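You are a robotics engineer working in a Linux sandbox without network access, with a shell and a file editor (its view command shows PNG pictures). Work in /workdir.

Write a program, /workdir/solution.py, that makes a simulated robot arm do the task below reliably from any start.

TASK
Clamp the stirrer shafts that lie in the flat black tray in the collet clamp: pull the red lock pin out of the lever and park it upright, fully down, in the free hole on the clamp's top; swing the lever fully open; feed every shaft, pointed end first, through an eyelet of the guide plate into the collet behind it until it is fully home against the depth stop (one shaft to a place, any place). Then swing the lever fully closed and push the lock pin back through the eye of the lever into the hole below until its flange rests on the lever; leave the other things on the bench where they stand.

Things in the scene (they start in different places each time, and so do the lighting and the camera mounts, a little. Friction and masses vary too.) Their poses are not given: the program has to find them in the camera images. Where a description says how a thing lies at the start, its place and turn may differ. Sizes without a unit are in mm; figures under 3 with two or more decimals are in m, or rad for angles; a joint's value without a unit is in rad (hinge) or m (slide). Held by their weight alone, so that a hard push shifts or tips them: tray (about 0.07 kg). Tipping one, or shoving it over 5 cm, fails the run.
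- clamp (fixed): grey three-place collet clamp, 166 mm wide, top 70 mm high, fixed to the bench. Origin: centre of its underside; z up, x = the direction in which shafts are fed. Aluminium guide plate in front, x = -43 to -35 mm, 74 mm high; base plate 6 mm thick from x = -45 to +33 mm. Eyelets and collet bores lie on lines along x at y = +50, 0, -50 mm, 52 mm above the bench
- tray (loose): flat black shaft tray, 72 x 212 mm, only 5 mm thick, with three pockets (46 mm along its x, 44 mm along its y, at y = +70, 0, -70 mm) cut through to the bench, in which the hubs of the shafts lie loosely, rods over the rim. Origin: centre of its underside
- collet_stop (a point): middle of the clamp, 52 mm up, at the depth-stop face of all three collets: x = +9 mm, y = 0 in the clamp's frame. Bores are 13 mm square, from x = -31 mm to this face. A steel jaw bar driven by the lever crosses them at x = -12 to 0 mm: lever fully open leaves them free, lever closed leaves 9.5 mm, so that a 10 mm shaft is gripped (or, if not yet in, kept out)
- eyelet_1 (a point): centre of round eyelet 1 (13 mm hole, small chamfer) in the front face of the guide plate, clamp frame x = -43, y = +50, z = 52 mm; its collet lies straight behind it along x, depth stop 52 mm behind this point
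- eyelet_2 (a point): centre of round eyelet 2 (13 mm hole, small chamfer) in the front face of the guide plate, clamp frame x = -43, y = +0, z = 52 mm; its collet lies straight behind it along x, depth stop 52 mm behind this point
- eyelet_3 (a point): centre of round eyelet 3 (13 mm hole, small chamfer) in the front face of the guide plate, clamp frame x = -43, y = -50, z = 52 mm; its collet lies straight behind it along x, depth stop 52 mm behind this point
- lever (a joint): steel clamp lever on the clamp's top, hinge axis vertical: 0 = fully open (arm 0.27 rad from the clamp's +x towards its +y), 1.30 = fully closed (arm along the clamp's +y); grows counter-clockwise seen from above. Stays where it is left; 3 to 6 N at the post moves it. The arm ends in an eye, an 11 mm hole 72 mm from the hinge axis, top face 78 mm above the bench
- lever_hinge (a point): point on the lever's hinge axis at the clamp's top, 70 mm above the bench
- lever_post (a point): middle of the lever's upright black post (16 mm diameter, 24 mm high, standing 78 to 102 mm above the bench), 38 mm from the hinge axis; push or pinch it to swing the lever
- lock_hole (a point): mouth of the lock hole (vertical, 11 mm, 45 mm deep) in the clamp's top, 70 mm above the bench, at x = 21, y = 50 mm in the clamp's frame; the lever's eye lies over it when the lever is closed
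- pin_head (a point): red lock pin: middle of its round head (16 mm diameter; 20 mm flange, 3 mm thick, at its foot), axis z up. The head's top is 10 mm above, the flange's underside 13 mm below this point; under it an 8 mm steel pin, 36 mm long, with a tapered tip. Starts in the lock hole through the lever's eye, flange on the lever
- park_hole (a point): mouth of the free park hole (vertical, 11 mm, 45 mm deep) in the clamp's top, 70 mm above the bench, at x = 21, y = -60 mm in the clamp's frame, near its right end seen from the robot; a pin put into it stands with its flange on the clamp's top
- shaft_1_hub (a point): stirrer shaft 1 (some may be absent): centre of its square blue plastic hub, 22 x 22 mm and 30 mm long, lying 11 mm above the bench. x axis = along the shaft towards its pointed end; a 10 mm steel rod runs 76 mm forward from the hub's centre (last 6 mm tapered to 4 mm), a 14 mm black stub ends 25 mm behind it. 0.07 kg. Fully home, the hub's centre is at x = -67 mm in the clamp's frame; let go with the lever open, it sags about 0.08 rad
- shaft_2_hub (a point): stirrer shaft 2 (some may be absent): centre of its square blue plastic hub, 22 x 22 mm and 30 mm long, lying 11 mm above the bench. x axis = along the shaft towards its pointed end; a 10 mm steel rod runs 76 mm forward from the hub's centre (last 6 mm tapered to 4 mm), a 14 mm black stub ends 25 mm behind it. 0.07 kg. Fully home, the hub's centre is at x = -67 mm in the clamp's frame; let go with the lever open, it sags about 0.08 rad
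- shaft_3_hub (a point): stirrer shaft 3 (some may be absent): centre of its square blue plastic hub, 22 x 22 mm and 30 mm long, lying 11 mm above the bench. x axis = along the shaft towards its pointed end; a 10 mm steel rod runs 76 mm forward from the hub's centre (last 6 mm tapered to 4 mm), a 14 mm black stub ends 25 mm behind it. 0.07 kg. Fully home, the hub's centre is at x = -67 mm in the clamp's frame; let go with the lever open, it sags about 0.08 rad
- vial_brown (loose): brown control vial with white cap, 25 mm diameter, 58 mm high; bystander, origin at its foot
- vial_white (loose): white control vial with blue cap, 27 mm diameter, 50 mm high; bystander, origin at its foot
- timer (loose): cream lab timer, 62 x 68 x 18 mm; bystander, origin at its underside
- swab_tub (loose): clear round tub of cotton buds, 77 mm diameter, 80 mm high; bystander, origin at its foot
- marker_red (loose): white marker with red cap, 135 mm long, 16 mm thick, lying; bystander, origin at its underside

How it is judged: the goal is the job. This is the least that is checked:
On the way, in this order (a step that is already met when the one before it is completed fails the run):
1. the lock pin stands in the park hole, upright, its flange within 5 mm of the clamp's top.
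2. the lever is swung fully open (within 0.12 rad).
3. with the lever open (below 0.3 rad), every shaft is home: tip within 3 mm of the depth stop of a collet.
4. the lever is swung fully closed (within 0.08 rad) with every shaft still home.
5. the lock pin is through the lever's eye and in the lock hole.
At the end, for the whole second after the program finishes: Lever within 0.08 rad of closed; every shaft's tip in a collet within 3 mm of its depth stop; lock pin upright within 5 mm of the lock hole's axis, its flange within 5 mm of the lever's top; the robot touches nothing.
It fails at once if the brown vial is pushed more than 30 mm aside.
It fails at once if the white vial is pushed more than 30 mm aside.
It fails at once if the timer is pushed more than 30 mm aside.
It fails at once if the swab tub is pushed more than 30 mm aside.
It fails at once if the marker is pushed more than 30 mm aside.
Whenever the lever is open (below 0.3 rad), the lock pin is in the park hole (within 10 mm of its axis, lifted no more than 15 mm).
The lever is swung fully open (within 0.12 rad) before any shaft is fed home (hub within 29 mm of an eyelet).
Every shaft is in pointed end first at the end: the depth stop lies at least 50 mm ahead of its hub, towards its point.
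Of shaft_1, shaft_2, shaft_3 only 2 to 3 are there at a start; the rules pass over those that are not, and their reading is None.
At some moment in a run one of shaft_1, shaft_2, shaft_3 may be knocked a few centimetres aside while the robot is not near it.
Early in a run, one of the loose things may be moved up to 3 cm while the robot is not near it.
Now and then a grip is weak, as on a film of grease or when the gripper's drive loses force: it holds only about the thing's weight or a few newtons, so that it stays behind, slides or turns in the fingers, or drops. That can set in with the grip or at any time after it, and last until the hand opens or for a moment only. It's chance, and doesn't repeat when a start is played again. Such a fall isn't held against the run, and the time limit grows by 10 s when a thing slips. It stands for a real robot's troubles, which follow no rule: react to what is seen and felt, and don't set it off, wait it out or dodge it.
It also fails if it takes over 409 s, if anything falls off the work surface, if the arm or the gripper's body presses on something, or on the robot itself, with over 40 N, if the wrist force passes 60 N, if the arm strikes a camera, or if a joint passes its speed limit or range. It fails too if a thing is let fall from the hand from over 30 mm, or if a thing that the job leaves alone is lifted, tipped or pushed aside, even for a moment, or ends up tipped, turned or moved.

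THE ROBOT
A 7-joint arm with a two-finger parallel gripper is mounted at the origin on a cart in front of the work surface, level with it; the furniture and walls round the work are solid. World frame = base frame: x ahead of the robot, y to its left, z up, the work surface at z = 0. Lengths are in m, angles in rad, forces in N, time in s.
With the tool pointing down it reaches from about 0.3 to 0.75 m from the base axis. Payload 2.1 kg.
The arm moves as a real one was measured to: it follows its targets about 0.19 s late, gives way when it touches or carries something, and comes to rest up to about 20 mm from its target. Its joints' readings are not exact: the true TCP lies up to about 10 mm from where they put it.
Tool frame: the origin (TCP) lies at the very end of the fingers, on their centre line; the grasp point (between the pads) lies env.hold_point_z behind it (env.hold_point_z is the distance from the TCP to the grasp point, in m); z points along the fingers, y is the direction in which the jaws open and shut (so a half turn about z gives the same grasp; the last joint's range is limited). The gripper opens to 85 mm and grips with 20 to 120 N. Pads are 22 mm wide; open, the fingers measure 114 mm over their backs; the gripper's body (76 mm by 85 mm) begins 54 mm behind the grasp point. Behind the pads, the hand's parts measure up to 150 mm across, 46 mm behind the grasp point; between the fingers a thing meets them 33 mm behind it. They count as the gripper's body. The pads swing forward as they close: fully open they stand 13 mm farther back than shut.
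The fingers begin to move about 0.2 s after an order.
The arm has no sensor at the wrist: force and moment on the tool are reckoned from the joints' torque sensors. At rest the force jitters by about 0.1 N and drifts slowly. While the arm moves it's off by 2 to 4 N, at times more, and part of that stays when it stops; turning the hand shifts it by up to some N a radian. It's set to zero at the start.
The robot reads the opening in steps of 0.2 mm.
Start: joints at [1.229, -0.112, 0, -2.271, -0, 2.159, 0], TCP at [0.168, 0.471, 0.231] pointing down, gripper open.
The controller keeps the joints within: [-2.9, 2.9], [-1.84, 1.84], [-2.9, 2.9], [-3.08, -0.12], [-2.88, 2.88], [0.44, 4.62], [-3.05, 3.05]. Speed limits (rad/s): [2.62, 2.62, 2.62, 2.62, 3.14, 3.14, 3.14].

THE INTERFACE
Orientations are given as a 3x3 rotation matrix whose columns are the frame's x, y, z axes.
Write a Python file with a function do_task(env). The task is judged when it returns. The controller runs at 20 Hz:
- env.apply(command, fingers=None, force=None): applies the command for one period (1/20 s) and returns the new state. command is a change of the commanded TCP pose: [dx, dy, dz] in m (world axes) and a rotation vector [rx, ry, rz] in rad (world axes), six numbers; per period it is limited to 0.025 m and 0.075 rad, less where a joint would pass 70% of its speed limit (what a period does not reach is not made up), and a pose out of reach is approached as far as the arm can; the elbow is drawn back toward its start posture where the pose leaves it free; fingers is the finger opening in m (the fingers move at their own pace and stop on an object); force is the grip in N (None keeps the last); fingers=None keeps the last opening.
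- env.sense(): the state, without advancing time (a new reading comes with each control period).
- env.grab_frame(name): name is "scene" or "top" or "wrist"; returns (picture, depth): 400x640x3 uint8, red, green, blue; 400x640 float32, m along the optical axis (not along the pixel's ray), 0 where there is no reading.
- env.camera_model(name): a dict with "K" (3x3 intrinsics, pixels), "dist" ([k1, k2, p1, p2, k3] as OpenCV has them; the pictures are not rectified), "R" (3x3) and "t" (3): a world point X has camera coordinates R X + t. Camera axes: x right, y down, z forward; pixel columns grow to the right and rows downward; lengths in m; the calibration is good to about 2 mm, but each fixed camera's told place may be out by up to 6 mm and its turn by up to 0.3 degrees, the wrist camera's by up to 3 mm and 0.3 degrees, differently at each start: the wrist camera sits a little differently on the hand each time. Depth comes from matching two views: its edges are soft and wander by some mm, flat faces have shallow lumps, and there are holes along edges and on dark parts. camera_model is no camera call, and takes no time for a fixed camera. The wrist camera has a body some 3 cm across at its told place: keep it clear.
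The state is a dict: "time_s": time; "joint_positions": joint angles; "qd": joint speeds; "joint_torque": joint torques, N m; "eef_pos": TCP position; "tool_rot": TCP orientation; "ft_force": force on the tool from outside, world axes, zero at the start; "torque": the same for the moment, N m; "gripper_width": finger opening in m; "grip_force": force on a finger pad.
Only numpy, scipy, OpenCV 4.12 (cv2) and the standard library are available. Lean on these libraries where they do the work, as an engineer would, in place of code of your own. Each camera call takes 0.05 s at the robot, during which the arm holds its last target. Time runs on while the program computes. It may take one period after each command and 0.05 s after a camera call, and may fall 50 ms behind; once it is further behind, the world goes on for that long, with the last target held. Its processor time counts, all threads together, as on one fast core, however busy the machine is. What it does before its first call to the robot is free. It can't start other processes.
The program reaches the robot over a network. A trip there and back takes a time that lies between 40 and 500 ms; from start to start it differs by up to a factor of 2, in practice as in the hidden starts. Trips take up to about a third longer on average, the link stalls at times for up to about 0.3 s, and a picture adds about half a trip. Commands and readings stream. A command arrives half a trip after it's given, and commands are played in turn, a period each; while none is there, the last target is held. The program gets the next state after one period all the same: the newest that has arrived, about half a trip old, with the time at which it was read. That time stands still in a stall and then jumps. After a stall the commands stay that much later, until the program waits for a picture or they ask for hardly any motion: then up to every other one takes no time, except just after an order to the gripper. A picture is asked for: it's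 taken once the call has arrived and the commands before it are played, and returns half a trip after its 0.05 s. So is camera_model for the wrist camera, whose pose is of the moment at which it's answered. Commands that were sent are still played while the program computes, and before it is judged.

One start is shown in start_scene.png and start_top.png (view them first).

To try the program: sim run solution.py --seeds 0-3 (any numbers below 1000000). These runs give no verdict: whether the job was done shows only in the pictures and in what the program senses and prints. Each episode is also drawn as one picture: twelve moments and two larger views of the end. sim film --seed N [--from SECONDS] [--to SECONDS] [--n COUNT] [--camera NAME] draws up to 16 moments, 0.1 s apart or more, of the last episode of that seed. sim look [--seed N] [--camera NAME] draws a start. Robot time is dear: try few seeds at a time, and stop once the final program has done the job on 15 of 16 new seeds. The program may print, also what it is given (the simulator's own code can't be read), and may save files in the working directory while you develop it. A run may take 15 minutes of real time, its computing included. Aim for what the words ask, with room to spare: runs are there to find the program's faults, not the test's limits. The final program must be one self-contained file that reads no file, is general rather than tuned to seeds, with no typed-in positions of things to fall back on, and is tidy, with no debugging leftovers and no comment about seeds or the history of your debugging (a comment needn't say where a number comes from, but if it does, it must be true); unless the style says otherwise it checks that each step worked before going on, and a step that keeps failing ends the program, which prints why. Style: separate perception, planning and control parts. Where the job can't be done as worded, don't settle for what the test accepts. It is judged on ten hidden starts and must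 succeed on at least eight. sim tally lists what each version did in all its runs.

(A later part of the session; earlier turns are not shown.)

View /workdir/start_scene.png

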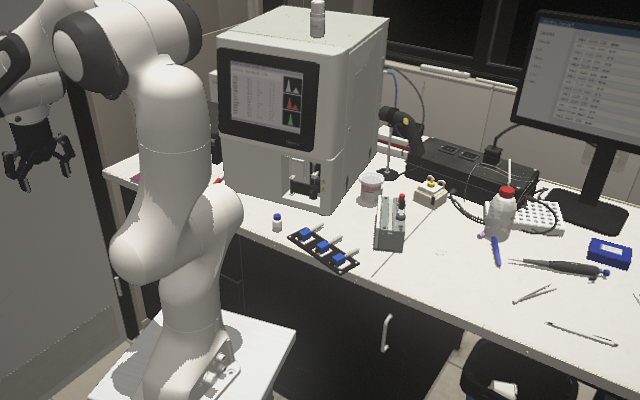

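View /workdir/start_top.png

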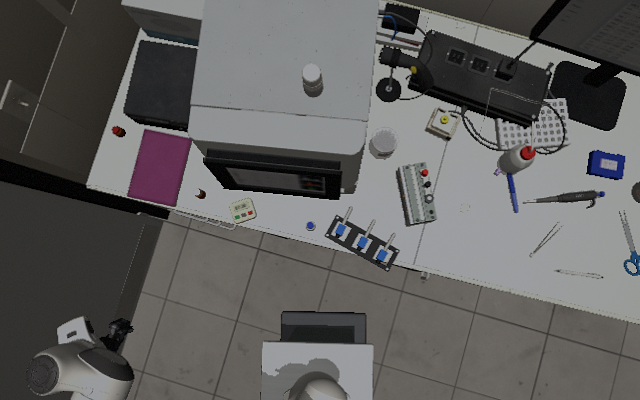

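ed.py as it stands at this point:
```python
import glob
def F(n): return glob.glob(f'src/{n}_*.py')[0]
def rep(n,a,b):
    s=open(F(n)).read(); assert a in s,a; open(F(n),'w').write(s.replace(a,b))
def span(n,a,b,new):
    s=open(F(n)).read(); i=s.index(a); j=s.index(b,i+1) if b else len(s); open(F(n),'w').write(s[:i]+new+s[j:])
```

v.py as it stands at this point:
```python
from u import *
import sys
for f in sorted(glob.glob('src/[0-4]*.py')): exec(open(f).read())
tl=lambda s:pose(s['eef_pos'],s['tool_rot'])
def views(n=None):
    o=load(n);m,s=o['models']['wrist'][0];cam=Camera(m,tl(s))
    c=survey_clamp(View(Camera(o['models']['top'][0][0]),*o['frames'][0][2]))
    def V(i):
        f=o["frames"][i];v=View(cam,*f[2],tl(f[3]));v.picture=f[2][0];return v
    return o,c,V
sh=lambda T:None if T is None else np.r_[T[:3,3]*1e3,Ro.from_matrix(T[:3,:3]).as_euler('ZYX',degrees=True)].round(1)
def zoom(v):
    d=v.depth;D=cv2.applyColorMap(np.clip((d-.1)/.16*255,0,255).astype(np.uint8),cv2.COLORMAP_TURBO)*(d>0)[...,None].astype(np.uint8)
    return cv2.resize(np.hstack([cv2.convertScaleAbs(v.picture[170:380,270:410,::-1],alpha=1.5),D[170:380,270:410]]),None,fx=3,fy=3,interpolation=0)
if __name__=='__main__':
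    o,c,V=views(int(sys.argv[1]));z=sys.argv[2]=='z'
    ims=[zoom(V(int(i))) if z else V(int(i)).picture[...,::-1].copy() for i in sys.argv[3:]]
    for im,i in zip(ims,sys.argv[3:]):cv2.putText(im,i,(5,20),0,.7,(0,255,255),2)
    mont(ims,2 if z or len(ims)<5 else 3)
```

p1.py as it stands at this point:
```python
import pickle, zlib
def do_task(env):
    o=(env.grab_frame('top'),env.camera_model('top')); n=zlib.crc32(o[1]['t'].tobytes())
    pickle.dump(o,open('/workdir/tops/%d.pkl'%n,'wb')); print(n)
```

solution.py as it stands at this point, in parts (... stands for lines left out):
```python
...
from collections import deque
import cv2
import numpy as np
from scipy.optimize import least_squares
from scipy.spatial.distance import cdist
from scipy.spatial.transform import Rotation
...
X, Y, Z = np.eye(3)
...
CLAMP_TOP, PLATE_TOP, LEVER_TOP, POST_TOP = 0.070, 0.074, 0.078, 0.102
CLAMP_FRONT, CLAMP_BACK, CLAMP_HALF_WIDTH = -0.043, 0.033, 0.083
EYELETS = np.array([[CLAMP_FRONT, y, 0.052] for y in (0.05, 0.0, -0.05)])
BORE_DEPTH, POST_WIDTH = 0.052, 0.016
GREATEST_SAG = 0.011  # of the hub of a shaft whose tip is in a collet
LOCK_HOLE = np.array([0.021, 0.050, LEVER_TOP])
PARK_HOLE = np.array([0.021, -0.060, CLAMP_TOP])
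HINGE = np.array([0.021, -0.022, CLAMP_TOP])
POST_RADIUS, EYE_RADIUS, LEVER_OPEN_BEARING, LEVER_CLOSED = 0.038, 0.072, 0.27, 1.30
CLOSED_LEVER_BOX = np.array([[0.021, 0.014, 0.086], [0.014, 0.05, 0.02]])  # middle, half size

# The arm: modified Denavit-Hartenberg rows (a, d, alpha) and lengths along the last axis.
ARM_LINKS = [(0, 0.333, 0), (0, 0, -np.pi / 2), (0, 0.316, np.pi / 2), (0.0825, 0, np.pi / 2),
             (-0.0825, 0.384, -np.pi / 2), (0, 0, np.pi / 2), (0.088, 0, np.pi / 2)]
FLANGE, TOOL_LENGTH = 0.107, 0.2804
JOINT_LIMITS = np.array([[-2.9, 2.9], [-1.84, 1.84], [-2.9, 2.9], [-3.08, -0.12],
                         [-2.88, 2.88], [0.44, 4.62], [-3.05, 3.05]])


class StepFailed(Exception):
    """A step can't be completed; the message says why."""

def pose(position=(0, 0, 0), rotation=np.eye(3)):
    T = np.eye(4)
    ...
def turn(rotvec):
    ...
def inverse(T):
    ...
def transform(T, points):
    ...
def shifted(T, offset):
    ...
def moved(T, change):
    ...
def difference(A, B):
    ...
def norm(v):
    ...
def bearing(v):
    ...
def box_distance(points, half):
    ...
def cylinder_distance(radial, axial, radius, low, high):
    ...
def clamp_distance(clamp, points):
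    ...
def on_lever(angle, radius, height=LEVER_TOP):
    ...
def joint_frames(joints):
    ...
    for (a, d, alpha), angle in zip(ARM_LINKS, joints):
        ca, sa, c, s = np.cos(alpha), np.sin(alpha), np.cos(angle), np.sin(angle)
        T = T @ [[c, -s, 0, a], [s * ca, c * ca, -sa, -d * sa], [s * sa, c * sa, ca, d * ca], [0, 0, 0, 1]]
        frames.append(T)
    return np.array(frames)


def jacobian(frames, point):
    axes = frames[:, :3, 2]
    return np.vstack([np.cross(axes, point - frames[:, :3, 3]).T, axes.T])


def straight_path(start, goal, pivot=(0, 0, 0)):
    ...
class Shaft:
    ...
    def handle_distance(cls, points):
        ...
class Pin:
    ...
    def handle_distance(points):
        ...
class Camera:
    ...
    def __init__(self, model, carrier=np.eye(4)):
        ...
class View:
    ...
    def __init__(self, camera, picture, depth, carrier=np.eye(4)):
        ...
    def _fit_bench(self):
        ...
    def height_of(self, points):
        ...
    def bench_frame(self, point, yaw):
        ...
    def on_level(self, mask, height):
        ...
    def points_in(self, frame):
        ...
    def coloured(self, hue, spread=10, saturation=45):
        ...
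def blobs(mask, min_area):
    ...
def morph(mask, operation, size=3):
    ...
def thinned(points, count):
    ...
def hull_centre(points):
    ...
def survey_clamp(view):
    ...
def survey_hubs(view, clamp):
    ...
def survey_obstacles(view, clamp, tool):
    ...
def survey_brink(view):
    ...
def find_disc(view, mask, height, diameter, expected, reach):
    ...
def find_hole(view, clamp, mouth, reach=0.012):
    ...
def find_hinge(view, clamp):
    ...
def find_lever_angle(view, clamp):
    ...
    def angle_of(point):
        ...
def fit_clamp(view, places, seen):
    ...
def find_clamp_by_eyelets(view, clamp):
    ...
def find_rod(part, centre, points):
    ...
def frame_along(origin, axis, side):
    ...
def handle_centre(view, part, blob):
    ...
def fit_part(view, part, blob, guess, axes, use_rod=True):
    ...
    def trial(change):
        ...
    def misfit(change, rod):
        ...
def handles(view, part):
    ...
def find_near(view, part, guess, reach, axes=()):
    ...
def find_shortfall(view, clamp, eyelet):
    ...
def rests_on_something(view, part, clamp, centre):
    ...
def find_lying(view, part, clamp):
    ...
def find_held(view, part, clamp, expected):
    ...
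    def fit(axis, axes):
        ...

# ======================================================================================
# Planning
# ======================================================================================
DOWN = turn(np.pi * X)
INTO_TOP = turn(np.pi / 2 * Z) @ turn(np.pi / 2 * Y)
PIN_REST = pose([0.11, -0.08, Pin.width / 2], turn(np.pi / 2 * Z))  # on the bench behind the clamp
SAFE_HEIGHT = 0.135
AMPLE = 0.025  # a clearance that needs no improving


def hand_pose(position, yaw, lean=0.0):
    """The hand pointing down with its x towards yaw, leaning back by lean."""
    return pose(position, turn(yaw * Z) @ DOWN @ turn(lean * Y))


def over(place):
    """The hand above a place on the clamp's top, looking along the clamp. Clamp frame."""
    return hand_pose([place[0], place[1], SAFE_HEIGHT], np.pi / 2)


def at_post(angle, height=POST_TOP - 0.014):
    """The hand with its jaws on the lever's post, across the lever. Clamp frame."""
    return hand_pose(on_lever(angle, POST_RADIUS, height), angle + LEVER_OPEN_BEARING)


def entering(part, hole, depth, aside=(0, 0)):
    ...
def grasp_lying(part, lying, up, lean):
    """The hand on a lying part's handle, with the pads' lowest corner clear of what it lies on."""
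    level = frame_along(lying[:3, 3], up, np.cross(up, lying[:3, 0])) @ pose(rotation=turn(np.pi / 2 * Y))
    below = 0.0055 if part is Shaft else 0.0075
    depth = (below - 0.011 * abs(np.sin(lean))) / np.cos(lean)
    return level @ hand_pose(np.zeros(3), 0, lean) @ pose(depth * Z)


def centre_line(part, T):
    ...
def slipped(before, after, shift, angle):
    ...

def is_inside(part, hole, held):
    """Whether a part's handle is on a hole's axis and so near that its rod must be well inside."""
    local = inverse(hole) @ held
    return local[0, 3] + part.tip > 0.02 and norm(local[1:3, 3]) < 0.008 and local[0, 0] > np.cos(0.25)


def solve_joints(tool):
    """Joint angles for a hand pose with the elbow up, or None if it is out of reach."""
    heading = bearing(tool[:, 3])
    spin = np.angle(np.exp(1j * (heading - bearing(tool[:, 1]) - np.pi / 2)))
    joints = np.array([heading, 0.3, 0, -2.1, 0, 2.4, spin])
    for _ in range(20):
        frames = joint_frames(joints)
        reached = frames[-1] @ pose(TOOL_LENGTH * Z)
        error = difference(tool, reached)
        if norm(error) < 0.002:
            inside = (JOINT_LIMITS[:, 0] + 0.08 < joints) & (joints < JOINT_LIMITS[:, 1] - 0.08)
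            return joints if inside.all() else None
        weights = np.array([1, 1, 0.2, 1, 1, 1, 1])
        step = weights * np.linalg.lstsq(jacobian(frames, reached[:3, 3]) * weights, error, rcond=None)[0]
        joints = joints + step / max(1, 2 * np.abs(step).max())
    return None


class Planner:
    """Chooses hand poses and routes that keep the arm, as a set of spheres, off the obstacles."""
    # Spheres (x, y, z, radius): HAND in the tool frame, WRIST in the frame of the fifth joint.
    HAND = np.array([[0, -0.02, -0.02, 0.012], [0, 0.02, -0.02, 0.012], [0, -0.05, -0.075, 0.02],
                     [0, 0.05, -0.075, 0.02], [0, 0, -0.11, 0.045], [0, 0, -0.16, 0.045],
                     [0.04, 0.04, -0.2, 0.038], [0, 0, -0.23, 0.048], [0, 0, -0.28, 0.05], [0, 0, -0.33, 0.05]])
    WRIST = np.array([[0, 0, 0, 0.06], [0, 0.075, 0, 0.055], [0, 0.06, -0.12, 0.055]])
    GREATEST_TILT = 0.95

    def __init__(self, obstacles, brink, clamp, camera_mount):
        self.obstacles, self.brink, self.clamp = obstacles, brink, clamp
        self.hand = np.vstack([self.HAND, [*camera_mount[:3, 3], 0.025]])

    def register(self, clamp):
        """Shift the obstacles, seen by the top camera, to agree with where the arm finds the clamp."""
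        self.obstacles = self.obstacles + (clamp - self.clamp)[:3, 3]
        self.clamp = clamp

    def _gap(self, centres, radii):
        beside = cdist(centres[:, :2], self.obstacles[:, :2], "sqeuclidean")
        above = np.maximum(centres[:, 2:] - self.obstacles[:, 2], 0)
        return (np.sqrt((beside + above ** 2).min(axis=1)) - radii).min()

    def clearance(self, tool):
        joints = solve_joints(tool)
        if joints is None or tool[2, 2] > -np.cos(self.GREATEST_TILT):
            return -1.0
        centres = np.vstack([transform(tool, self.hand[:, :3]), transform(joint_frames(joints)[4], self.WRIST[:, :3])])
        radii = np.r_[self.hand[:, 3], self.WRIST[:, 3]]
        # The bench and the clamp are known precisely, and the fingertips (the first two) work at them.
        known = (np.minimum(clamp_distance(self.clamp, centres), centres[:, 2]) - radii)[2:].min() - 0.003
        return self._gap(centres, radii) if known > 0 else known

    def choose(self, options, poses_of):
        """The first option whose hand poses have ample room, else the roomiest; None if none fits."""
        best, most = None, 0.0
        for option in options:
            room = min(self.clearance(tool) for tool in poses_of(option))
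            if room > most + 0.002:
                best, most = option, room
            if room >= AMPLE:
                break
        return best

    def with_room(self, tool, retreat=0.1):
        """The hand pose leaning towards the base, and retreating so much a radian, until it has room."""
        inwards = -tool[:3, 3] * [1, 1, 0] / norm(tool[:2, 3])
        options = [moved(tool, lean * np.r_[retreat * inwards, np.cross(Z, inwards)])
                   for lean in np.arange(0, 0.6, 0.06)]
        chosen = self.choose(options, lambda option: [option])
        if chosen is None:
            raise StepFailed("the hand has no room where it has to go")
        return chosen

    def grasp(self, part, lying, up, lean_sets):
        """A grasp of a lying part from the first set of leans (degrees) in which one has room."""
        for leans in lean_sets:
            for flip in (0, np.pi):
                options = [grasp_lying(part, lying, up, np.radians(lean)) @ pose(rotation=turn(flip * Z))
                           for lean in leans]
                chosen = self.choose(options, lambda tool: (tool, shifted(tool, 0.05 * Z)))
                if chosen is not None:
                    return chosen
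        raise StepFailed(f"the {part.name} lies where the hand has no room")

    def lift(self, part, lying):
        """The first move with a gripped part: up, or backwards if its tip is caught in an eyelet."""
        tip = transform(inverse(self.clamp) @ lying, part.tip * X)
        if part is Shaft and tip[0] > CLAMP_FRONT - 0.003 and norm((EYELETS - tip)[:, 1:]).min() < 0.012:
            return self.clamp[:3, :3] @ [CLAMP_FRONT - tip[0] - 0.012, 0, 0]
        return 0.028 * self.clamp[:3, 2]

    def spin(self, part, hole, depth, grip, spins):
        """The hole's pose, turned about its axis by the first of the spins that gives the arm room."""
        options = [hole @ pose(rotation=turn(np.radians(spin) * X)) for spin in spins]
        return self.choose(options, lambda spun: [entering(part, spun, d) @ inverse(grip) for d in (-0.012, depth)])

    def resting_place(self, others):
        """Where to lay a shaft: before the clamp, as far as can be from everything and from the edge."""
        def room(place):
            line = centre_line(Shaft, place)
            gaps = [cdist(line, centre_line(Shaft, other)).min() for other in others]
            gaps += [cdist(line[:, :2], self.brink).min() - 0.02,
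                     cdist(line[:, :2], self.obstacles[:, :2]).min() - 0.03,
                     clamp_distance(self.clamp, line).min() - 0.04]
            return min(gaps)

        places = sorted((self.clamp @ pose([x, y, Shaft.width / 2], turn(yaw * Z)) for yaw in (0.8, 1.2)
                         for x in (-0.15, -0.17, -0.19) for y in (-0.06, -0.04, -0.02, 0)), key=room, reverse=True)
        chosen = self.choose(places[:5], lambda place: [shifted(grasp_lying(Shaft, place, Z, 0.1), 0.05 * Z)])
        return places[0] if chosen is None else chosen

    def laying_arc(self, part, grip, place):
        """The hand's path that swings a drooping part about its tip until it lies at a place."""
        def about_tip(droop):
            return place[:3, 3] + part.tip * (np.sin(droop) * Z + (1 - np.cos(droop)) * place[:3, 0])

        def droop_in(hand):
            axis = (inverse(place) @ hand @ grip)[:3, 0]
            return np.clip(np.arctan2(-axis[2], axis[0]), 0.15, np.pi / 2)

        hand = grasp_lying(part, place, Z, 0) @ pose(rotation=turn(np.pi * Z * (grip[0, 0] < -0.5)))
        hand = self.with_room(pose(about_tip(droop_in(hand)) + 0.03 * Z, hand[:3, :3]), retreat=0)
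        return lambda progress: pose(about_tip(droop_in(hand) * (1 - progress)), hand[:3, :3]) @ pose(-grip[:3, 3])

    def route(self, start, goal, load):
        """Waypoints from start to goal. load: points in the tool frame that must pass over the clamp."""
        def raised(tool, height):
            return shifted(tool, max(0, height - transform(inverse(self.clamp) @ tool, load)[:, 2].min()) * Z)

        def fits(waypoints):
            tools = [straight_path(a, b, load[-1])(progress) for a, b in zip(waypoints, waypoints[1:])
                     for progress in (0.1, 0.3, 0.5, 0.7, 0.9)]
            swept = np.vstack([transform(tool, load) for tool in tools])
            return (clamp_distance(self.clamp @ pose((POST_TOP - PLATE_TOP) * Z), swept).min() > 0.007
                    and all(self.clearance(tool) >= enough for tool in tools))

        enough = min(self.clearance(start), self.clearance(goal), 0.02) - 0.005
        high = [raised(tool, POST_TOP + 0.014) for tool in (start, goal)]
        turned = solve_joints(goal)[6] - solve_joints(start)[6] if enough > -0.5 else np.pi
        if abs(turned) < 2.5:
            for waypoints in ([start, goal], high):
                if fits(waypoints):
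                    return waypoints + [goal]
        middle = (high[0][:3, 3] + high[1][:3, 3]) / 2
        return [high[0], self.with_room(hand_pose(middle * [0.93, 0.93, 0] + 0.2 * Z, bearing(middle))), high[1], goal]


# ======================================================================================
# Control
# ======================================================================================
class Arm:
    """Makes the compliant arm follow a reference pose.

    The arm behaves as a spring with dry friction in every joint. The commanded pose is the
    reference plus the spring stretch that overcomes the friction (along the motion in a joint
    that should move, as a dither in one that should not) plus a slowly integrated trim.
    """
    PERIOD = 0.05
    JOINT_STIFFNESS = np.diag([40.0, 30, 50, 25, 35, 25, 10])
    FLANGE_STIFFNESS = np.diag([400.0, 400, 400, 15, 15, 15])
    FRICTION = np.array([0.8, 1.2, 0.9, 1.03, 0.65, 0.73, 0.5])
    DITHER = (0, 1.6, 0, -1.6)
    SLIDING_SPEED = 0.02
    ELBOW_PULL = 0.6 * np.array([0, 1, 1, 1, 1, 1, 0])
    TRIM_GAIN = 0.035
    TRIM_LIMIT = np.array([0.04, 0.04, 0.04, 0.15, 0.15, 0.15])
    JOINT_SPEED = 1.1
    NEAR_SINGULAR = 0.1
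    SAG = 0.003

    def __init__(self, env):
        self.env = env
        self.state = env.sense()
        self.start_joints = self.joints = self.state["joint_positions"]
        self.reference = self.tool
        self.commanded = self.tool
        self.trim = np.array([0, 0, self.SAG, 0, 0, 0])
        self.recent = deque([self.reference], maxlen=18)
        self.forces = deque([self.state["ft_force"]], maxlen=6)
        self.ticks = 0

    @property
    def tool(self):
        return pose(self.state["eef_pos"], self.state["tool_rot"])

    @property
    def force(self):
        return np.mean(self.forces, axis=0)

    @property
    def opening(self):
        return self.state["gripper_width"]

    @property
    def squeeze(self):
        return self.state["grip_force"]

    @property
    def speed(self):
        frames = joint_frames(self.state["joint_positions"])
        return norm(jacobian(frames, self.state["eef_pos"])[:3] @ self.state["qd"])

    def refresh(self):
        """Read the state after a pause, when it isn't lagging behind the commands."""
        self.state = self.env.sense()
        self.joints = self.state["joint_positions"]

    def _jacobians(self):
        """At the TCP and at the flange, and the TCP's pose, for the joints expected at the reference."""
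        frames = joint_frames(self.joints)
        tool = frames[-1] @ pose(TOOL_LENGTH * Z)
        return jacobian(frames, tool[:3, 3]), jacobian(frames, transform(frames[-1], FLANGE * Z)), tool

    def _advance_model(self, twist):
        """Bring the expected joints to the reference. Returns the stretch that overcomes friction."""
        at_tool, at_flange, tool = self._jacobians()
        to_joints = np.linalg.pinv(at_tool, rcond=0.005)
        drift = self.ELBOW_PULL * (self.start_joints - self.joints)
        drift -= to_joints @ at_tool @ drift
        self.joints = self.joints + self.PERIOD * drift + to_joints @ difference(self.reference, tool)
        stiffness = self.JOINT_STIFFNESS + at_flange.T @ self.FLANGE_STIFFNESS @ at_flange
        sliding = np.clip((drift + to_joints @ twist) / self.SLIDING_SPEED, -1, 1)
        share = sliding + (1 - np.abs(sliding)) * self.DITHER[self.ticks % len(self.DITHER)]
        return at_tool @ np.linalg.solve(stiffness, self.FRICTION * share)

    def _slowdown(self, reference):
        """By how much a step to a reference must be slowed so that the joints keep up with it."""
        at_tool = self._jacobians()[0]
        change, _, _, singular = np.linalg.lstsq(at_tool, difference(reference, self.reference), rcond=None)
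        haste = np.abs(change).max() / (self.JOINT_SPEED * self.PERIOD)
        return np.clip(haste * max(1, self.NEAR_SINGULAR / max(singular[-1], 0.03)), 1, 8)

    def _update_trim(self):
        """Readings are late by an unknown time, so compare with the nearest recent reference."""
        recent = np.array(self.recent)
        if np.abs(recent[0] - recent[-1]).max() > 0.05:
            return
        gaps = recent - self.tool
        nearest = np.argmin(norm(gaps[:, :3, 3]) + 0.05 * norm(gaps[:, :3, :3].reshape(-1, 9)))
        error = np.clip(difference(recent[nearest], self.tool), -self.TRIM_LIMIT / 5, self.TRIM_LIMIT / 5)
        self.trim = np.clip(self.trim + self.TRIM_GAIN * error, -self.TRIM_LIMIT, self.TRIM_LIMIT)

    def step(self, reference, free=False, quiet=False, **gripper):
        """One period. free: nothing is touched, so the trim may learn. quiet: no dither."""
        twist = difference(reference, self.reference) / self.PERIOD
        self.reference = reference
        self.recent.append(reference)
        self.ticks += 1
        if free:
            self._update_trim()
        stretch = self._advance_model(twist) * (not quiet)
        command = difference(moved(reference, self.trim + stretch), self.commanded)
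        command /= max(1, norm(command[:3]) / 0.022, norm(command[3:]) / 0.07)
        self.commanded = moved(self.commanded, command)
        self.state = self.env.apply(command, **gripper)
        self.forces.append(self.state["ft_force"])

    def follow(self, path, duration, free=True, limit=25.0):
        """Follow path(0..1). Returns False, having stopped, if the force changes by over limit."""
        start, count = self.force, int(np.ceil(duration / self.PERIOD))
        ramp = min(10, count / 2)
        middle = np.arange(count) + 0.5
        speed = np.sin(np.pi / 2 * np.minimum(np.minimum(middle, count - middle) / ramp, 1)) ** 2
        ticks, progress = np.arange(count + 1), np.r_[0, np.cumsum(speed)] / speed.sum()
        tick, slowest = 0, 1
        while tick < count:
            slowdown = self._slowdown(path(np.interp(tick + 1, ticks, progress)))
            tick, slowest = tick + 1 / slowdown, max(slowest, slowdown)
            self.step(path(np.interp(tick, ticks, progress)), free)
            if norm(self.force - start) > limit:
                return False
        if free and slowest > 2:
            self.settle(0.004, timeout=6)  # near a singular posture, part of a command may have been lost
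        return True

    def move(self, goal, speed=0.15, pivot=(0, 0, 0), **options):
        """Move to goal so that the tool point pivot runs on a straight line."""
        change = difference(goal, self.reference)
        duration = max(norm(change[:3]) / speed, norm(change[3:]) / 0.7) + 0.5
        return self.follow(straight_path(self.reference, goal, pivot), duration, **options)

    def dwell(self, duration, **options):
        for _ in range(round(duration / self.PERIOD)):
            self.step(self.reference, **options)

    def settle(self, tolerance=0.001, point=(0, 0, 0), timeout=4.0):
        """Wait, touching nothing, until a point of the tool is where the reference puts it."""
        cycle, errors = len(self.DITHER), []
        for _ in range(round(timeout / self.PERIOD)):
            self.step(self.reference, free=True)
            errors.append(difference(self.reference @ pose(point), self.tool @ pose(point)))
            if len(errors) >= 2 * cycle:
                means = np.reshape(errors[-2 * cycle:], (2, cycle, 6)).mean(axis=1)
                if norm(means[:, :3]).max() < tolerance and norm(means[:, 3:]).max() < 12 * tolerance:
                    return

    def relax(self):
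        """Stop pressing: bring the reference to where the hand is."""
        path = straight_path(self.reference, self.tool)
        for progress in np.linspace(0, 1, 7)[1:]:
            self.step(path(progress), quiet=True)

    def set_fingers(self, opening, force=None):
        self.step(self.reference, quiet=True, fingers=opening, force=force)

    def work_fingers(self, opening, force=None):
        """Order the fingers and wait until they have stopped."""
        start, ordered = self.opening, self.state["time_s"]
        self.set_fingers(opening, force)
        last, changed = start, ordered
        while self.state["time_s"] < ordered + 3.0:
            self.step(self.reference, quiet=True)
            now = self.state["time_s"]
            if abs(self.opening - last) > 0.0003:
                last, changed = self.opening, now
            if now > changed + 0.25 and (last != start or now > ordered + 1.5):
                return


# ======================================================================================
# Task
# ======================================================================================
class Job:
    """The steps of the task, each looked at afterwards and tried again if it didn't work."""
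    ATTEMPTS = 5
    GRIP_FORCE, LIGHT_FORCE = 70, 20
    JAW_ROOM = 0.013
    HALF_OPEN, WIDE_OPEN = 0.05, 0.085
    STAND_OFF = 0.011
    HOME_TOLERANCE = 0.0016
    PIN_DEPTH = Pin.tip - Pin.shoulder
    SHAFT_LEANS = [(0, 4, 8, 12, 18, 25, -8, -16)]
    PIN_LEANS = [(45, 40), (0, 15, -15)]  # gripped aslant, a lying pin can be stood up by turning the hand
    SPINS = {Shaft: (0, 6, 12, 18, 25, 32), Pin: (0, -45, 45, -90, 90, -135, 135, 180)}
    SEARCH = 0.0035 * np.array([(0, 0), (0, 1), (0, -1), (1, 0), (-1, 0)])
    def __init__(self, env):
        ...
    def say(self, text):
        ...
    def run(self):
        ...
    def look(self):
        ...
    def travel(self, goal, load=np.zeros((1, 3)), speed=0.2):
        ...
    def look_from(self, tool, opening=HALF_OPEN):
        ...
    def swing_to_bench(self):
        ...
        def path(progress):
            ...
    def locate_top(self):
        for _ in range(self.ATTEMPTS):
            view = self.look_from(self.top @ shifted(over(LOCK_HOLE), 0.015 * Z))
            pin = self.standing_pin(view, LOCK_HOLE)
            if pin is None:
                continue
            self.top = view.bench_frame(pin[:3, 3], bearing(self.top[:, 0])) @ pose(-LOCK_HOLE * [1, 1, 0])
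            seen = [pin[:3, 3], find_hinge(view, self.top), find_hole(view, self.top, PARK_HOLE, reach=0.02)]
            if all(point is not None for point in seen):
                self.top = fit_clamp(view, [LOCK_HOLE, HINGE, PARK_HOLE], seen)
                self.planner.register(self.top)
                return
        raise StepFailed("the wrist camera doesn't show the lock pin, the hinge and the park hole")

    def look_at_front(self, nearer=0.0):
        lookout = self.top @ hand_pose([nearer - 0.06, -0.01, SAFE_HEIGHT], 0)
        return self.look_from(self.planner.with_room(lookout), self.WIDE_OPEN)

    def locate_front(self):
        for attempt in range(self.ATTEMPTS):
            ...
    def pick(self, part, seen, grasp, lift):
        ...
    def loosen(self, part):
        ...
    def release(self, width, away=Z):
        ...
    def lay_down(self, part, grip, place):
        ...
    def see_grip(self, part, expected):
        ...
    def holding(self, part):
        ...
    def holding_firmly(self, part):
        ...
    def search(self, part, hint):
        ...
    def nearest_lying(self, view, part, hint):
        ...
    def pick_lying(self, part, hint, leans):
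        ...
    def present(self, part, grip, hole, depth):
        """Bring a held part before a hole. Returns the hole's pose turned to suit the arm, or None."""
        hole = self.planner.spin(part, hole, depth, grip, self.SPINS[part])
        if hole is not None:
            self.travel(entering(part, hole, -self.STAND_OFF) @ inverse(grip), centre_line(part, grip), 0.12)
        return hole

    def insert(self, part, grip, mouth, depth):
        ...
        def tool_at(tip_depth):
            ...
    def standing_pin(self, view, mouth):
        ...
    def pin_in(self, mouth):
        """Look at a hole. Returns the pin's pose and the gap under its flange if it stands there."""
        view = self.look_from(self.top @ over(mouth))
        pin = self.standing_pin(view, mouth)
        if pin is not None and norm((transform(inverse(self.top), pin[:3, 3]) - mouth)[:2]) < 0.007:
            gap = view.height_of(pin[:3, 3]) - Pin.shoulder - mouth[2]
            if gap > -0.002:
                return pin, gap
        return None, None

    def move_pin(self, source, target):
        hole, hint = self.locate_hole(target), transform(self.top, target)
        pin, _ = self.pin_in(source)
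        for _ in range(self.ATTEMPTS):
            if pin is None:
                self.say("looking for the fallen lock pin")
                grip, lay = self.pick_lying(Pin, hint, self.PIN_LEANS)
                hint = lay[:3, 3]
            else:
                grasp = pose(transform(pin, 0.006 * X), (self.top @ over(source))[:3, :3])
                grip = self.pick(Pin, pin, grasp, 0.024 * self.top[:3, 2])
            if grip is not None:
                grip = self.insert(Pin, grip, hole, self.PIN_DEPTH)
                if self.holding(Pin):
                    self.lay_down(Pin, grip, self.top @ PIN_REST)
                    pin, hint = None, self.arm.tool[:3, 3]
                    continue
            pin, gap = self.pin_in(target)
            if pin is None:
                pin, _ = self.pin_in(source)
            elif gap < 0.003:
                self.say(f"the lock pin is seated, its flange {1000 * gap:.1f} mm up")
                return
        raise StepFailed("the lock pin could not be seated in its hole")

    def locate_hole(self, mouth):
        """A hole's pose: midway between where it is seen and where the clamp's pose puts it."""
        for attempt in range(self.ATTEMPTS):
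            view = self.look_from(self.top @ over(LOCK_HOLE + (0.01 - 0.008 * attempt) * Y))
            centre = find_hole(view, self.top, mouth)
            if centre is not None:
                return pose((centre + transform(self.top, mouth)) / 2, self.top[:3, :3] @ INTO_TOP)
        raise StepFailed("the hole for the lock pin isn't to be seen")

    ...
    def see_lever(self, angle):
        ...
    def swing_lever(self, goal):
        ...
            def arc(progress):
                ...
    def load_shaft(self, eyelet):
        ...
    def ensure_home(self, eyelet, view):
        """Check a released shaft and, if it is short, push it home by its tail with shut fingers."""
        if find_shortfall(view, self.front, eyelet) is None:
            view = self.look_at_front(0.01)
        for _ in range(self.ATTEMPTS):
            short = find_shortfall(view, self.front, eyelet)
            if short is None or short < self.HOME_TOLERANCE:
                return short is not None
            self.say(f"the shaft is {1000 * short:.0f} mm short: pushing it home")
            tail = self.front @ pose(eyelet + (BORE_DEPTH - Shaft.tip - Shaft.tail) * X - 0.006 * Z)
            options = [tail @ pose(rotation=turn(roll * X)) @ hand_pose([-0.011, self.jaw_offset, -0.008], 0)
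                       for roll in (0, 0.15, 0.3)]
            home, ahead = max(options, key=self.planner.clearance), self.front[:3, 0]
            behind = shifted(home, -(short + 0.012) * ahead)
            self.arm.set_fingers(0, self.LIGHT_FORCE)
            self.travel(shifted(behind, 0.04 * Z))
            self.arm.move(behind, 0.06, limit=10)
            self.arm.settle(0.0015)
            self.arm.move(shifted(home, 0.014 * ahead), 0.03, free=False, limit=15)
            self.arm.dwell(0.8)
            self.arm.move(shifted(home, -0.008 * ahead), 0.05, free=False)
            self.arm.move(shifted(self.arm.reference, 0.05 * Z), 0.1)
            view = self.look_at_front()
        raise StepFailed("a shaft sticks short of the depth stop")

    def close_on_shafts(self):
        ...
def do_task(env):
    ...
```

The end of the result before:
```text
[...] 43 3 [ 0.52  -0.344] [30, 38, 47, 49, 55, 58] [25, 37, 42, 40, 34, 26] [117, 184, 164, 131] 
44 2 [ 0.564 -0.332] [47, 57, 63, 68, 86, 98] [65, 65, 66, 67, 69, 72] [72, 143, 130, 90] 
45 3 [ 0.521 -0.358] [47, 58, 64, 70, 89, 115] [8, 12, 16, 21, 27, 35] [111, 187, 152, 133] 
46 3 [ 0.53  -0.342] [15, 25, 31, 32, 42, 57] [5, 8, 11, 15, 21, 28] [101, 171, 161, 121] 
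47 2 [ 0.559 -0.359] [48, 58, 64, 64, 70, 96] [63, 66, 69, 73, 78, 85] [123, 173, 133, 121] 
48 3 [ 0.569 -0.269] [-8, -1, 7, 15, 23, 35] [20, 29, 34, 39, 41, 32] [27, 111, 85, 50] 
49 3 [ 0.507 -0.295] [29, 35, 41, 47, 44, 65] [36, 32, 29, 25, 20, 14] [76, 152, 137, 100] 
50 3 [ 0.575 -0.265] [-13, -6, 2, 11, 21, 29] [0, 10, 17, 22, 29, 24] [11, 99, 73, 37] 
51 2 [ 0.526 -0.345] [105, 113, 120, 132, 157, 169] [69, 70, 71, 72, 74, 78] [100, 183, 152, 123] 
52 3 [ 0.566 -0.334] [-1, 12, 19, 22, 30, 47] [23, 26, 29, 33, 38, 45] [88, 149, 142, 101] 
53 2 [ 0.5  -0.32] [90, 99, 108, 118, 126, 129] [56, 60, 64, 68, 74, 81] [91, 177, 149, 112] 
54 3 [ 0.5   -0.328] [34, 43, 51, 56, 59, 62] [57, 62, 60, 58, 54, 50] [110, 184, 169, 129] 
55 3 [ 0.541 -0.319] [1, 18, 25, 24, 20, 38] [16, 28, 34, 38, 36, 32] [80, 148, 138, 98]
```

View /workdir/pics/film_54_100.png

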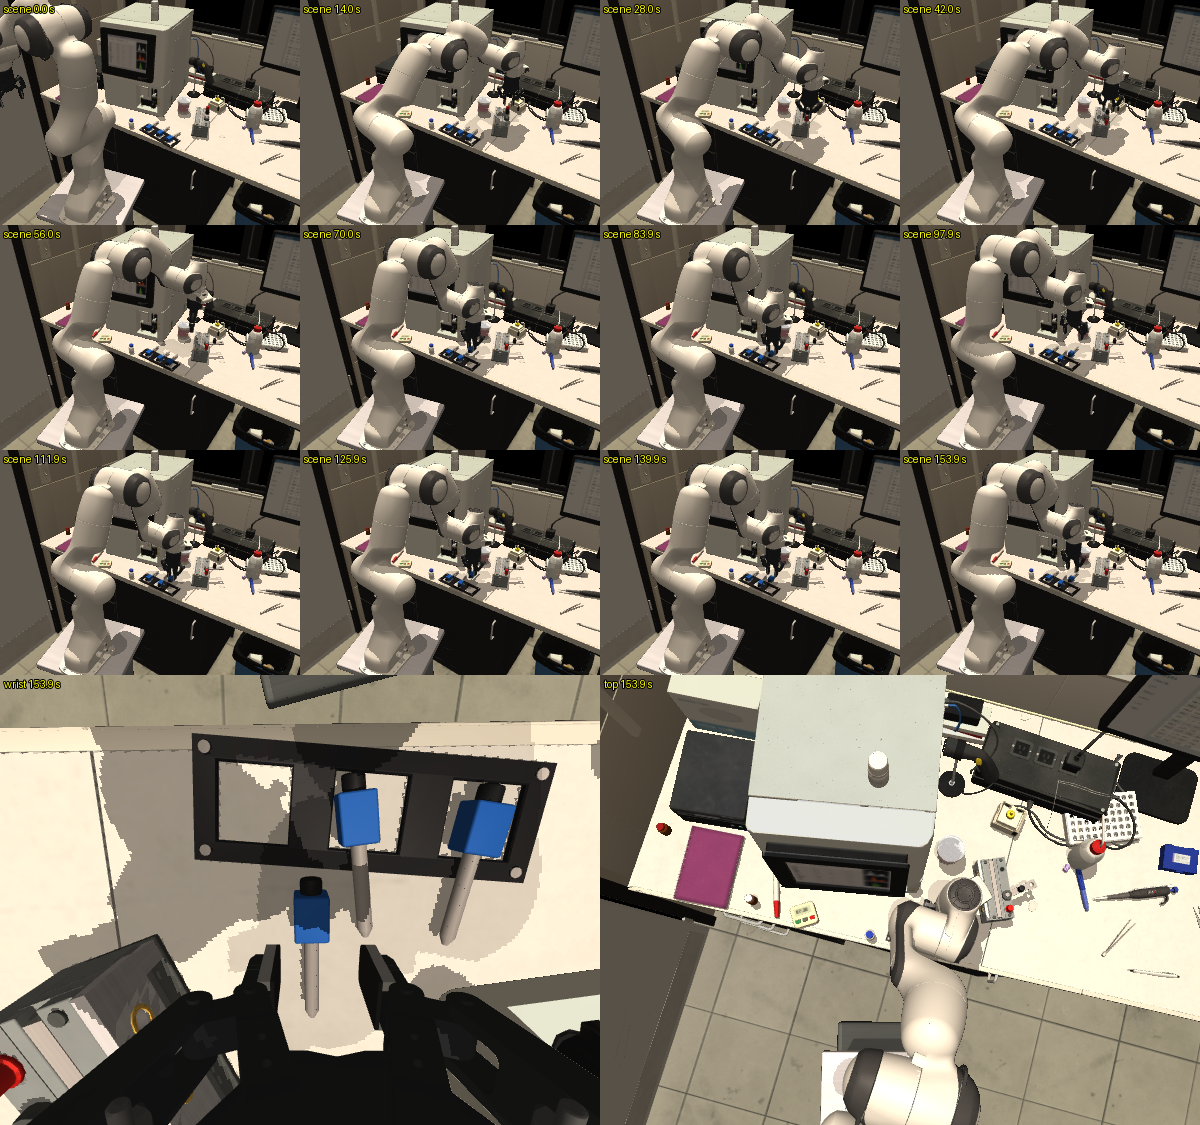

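```bash
cd /workdir; python3 - <<'E'
from ed import *
span(2,"def solve_joints","class Planner",'''def solve_joints(tool):
    """The joint angles the arm settles at for a hand pose, or None if it is out of reach."""
    heading = bearing(tool[:, 3])
    spin = np.angle(np.exp(1j * (heading - bearing(tool[:, 1]) - np.pi / 2)))
    joints = np.array([heading, 0.3, 0, -2.1, 0, 2.4, spin])
    for _ in range(25):
        frames = joint_frames(joints)
        reached = frames[-1] @ pose(TOOL_LENGTH * Z)
        error, at_tool = difference(tool, reached), jacobian(frames, reached[:3, 3])
        pull = 0.7 * elbow_pull(joints)
        step = pull + np.linalg.lstsq(at_tool, error - at_tool @ pull, rcond=None)[0]
        if norm(step) < 0.01:
            break
        joints = joints + step / max(1, 2 * np.abs(step).max())
    inside = (JOINT_LIMITS[:, 0] + 0.08 < joints) & (joints < JOINT_LIMITS[:, 1] - 0.08)
    return joints if inside.all() and norm(error) < 0.02 else None


''')
rep(0,"def jacobian",'''def elbow_pull(joints):
    """Where the robot's controller draws the joints, as far as the hand's pose leaves them free."""
    return np.r_[0, REST_POSTURE - joints[1:6], 0]


def jacobian''')
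rep(0,"JOINT_LIMITS =","REST_POSTURE = np.array([-0.112, 0, -2.271, 0, 2.159])  # joints 2 to 6\nJOINT_LIMITS =")
rep(3,"0.6 * np.array([0, 1, 1, 1, 1, 1, 0])","0.6");rep(3,"(self.start_joints - self.joints)","elbow_pull(self.joints)");rep(3,"self.start_joints = ","")
E
cat > a10.py <<'E'
from v import *
o=load(215629562);ims=[]
for f in o['frames']:
  if f[0]=='top':
    v=View(Camera(o['models']['top'][0][0]),*f[2]);F=joint_frames(f[3]['joint_positions']);P=v.points[(v.height>.3)&v.smooth];P=transform(inverse(F[4]),P);P=P[norm(P)<.2]
    print([(z,round(1e3*np.percentile(P[abs(P[:,2]-z/1e3)<.01,1],99.5))) for z in range(-160,61,20) if (abs(P[:,2]-z/1e3)<.01).any()])
for n in(219136312,220705077,220735223,222418171,220562752):
    o,c,V=views(n);v=View(Camera(o['models']['top'][0][0]),*o['frames'][0][2]);P=Planner(survey_obstacles(v,c,pose((.168,.471,.2))),survey_brink(v),c,pose((-.0725,.0104,-.1435)))
    P.register(find_clamp_by_eyelets(V(13 if n==219136312 else 10),shifted(c,np.array([.006,-.006,0]))));R=[]
    for l in o['log'][::5]:
        s=l[3];j=solve_joints(tl(s));g=lambda q:min(.1,P._gap(transform(joint_frames(q)[4],P.WRIST[:,:3]),P.WRIST[:,3]))*1e3
        R.append((s['time_s'],g(s['joint_positions']),g(j) if j is not None else -5,min(100,1e3*P._gap(transform(tl(s),P.hand[:,:3]),P.hand[:,3]))))
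    R=np.array(R);ims.append(plot(R[:,0],R[:,1:],'wrist real(red) ik(green) hand(blue)'))
mont(ims,1,'m2.png')
for k in(25,48,50,22):
    fr,m=pickle.load(open(sorted(glob.glob('tops/*'),key=os.path.getmtime)[k],'rb'));v=View(Camera(m),*fr);c=survey_clamp(v);P=Planner(survey_obstacles(v,c,pose((.168,.471,.2))),survey_brink(v),c,pose((-.0725,.0104,-.1435)))
    for l in(0,-5,-10):
        g=inverse(grasp_lying(Shaft,pose(),Z,np.radians(l)))
        print(k,l,[round(1e3*min(P.clearance(entering(Shaft,c@pose(EYELETS[0],turn(np.radians(s)*X)),d)@inverse(g)) for d in(-.012,.052))) for s in(0,6,12,18,25,32,38,45)])
E
python3 a10.py
```

View /workdir/m2.png

```text
[(-40, -20), (-20, -11), (0, -4), (20, 6), (40, 13), (60, 17)]
[(-160, 92), (-140, 95), (-120, 99), (-100, 103), (-80, 104), (-60, 106), (-40, 114), (-20, 120), (0, 118), (20, 31), (40, 34), (60, 32)]
25 0 [-31, -20, -9, 3, 22, 27, 30, 32]
25 -5 [-31, -12, -1, 5, 16, -2, -5, -5]
25 -10 [-27, -13, 2, 14, 24, -7, -11, -11]
48 0 [-8, -1, 6, 14, 24, 34, 41, 44]
48 -5 [-5, 2, 9, 16, 26, -2, -5, -5]
48 -10 [-14, 3, 12, 19, 28, -7, -11, -11]
50 0 [-13, -6, 2, 10, 20, 28, 30, 33]
50 -5 [-10, -4, 4, 12, 22, -2, -5, -5]
50 -10 [-18, -2, 6, 14, 23, -7, -11, -11]
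22 0 [-15, 2, 14, 21, 27, 40, 45, 49]
22 -5 [-17, -2, 11, 22, 36, -2, -5, -5]
22 -10 [-9, 5, 19, 33, 44, -7, -11, -11]
```

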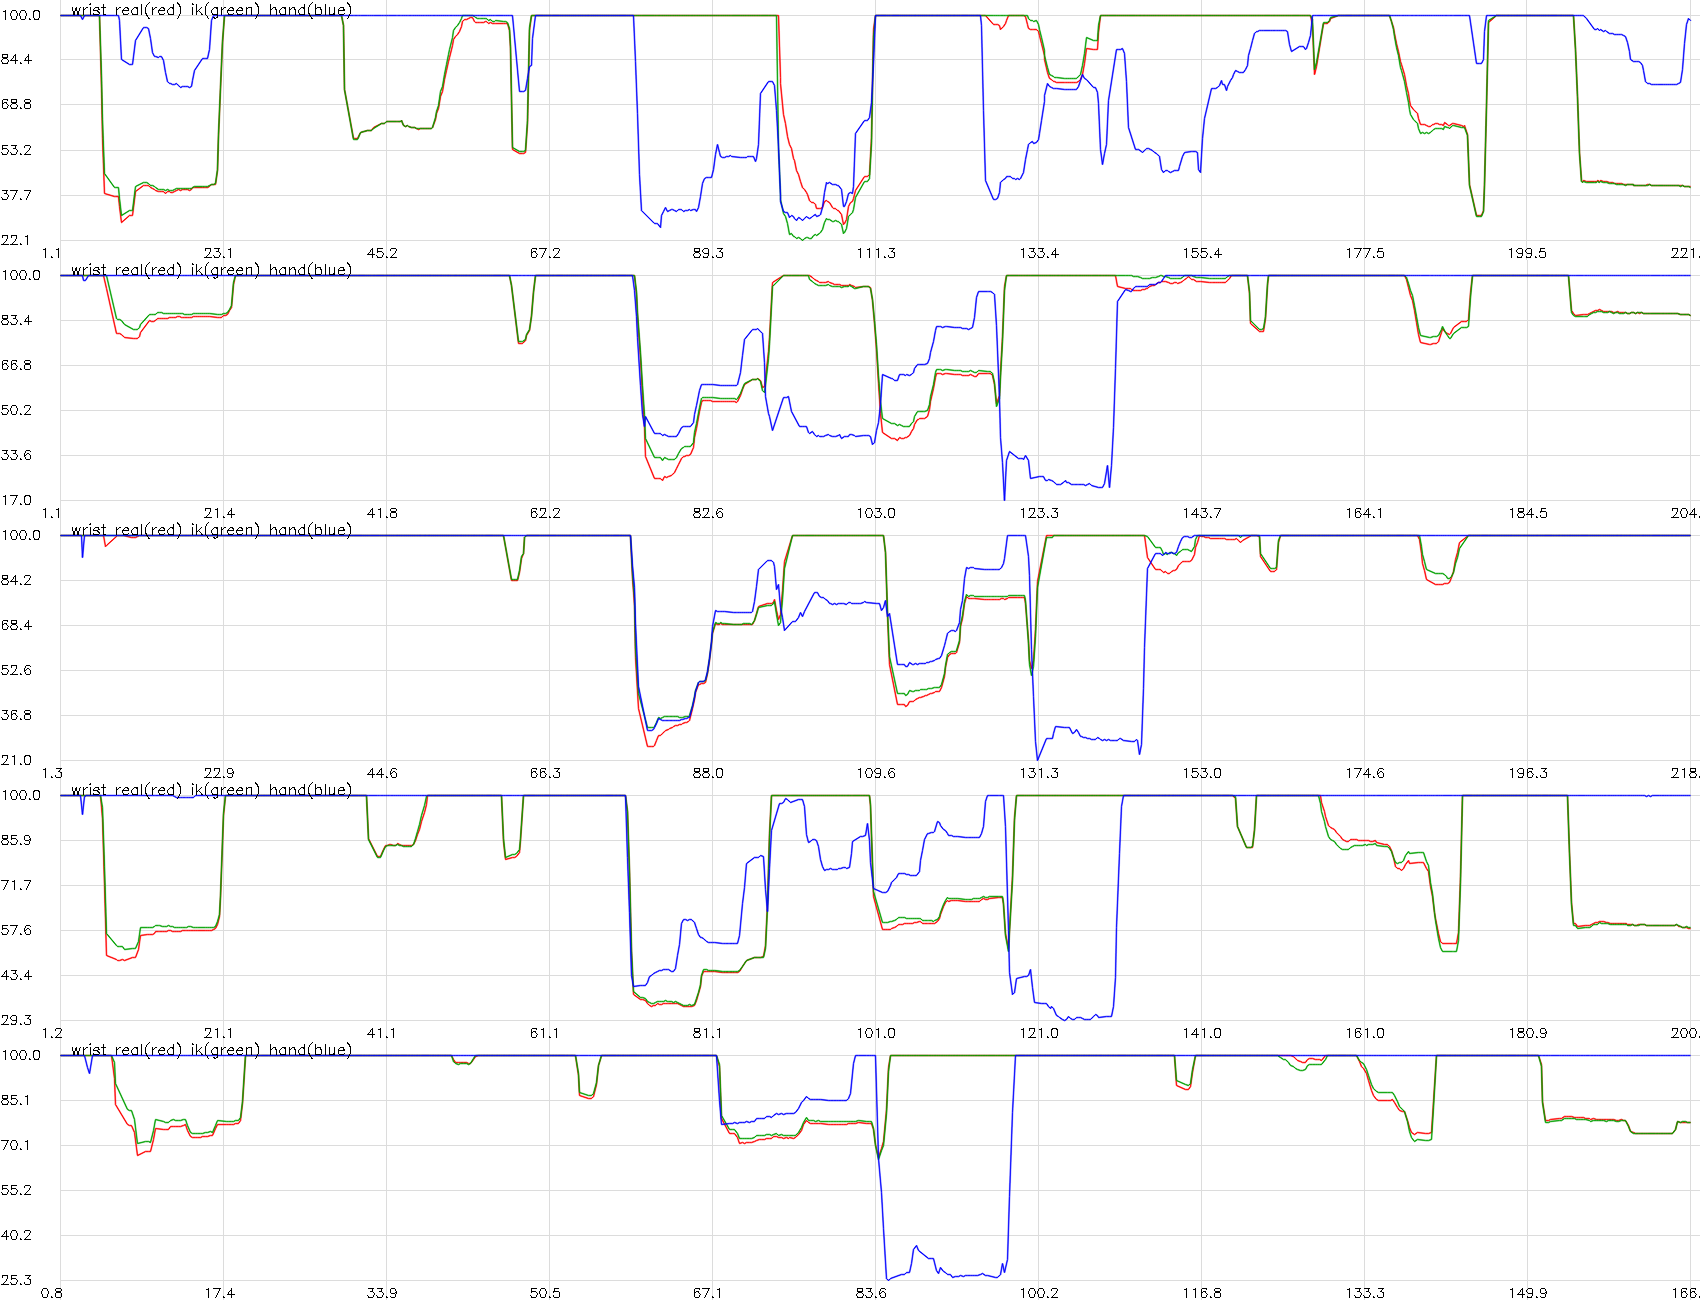

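```bash
cd /workdir; python3 - <<'E'
from ed import *
rep(4,"(0, 6, 12, 18, 25, 32)","(0, 6, 12, 18, 25, 32, 39)")
rep(2,"    def lift(",'''    def grasp_standing(self, pin):
        """A grasp of the upright pin's head that also has room at the lock hole, the farther one."""
        head = self.clamp @ pose(LOCK_HOLE + Pin.shoulder * Z)
        options = [head @ hand_pose(np.zeros(3), np.pi / 2, lean) for lean in (0, 0.08, 0.16, 0.24)]
        chosen = self.choose(options, lambda tool: (tool, shifted(tool, 0.07 * Z)))
        if chosen is None:
            raise StepFailed("the hand has no room at the lock hole")
        return pose(pin[:3, 3], chosen[:3, :3]) @ pose(0.006 * Z)

    def push_pose(self, tail):
        """The shut fingers' front edge against a shaft's tail (a pose with x along the shaft)."""
        options = [tail @ pose(rotation=turn(roll * X)) @ hand_pose([-PAD_HALF_WIDTH, 0, -0.008], 0)
                   for roll in np.arange(0, 0.7, 0.11)]
        chosen = self.choose(options, lambda tool: (tool, tool @ pose([-0.04, 0, -0.04])))
        if chosen is None:
            raise StepFailed("the hand has no room behind a shaft")
        return chosen

    def lift(''')
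rep(2,"below - 0.011 *","below - PAD_HALF_WIDTH *");rep(2,"SAFE_HEIGHT = 0.135","PAD_HALF_WIDTH = 0.011\nSAFE_HEIGHT = 0.135")
rep(4,"""                grasp = pose(transform(pin, 0.006 * X), (self.top @ over(source))[:3, :3])
                grip = self.pick(Pin, pin, grasp, 0.024""","""                grip = self.pick(Pin, pin, self.planner.grasp_standing(pin), 0.024""")
span(4,"            options = [tail @","            behind =","            home, ahead = self.planner.push_pose(tail) @ pose(-self.jaw_offset * Y), self.front[:3, 0]\n")
rep(4,"self.look_from(self.top @ shifted(over(LOCK_HOLE), 0.015 * Z))","self.look_at_top(LOCK_HOLE, higher=0.015)")
rep(4,"self.look_from(self.top @ over(mouth))","self.look_at_top(mouth)")
rep(4,"self.look_from(self.top @ over(LOCK_HOLE + (0.01 - 0.008 * attempt) * Y))","self.look_at_top(LOCK_HOLE + (0.005 - 0.008 * attempt) * Y)")
rep(4,"    def look_at_front",'''    def look_at_top(self, place, higher=0.0):
        lookout = self.top @ hand_pose([*place[:2], SAFE_HEIGHT + higher], np.pi / 2)
        return self.look_from(self.planner.with_room(lookout))

    def look_at_front''')
span(2,"def over(","def at_post","")
rep(4,"""        if hole is not None:
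            self.travel(entering""","""        if hole is None:
            self.say(f"the arm has no room to insert the {part.name} as it is held")
        else:
            self.travel(entering""")
E
cat src/[0-4]*.py > solution.py
python3 - <<'E'
import glob,os
fs=sorted(glob.glob('tops/*'),key=os.path.getmtime);print([fs[k] for k in(25,48,50,42,46)])
E
sim run p1.py --seeds 116-127 | grep -v -e peaks -e printed | paste - -
```

```text
['tops/171889386.pkl', 'tops/1338422386.pkl', 'tops/3396542248.pkl', 'tops/1021318386.pkl', 'tops/4045195310.pkl']
seed 116: ran (2.21 s)	    3681724311
seed 117: ran (2.03 s)	    3151946726
seed 118: ran (2.1 s)	    1021318386
seed 119: ran (1.85 s)	    38118509
seed 120: ran (1.83 s)	    1997746170
seed 121: ran (2.16 s)	    3312705116
seed 122: ran (1.77 s)	    4045195310
seed 123: ran (1.82 s)	    4081876793
seed 124: ran (1.84 s)	    1338422386
seed 125: ran (2.13 s)	    2120626333
seed 126: ran (1.91 s)	    3396542248
seed 127: ran (1.93 s)	    3047919449
12 run
```

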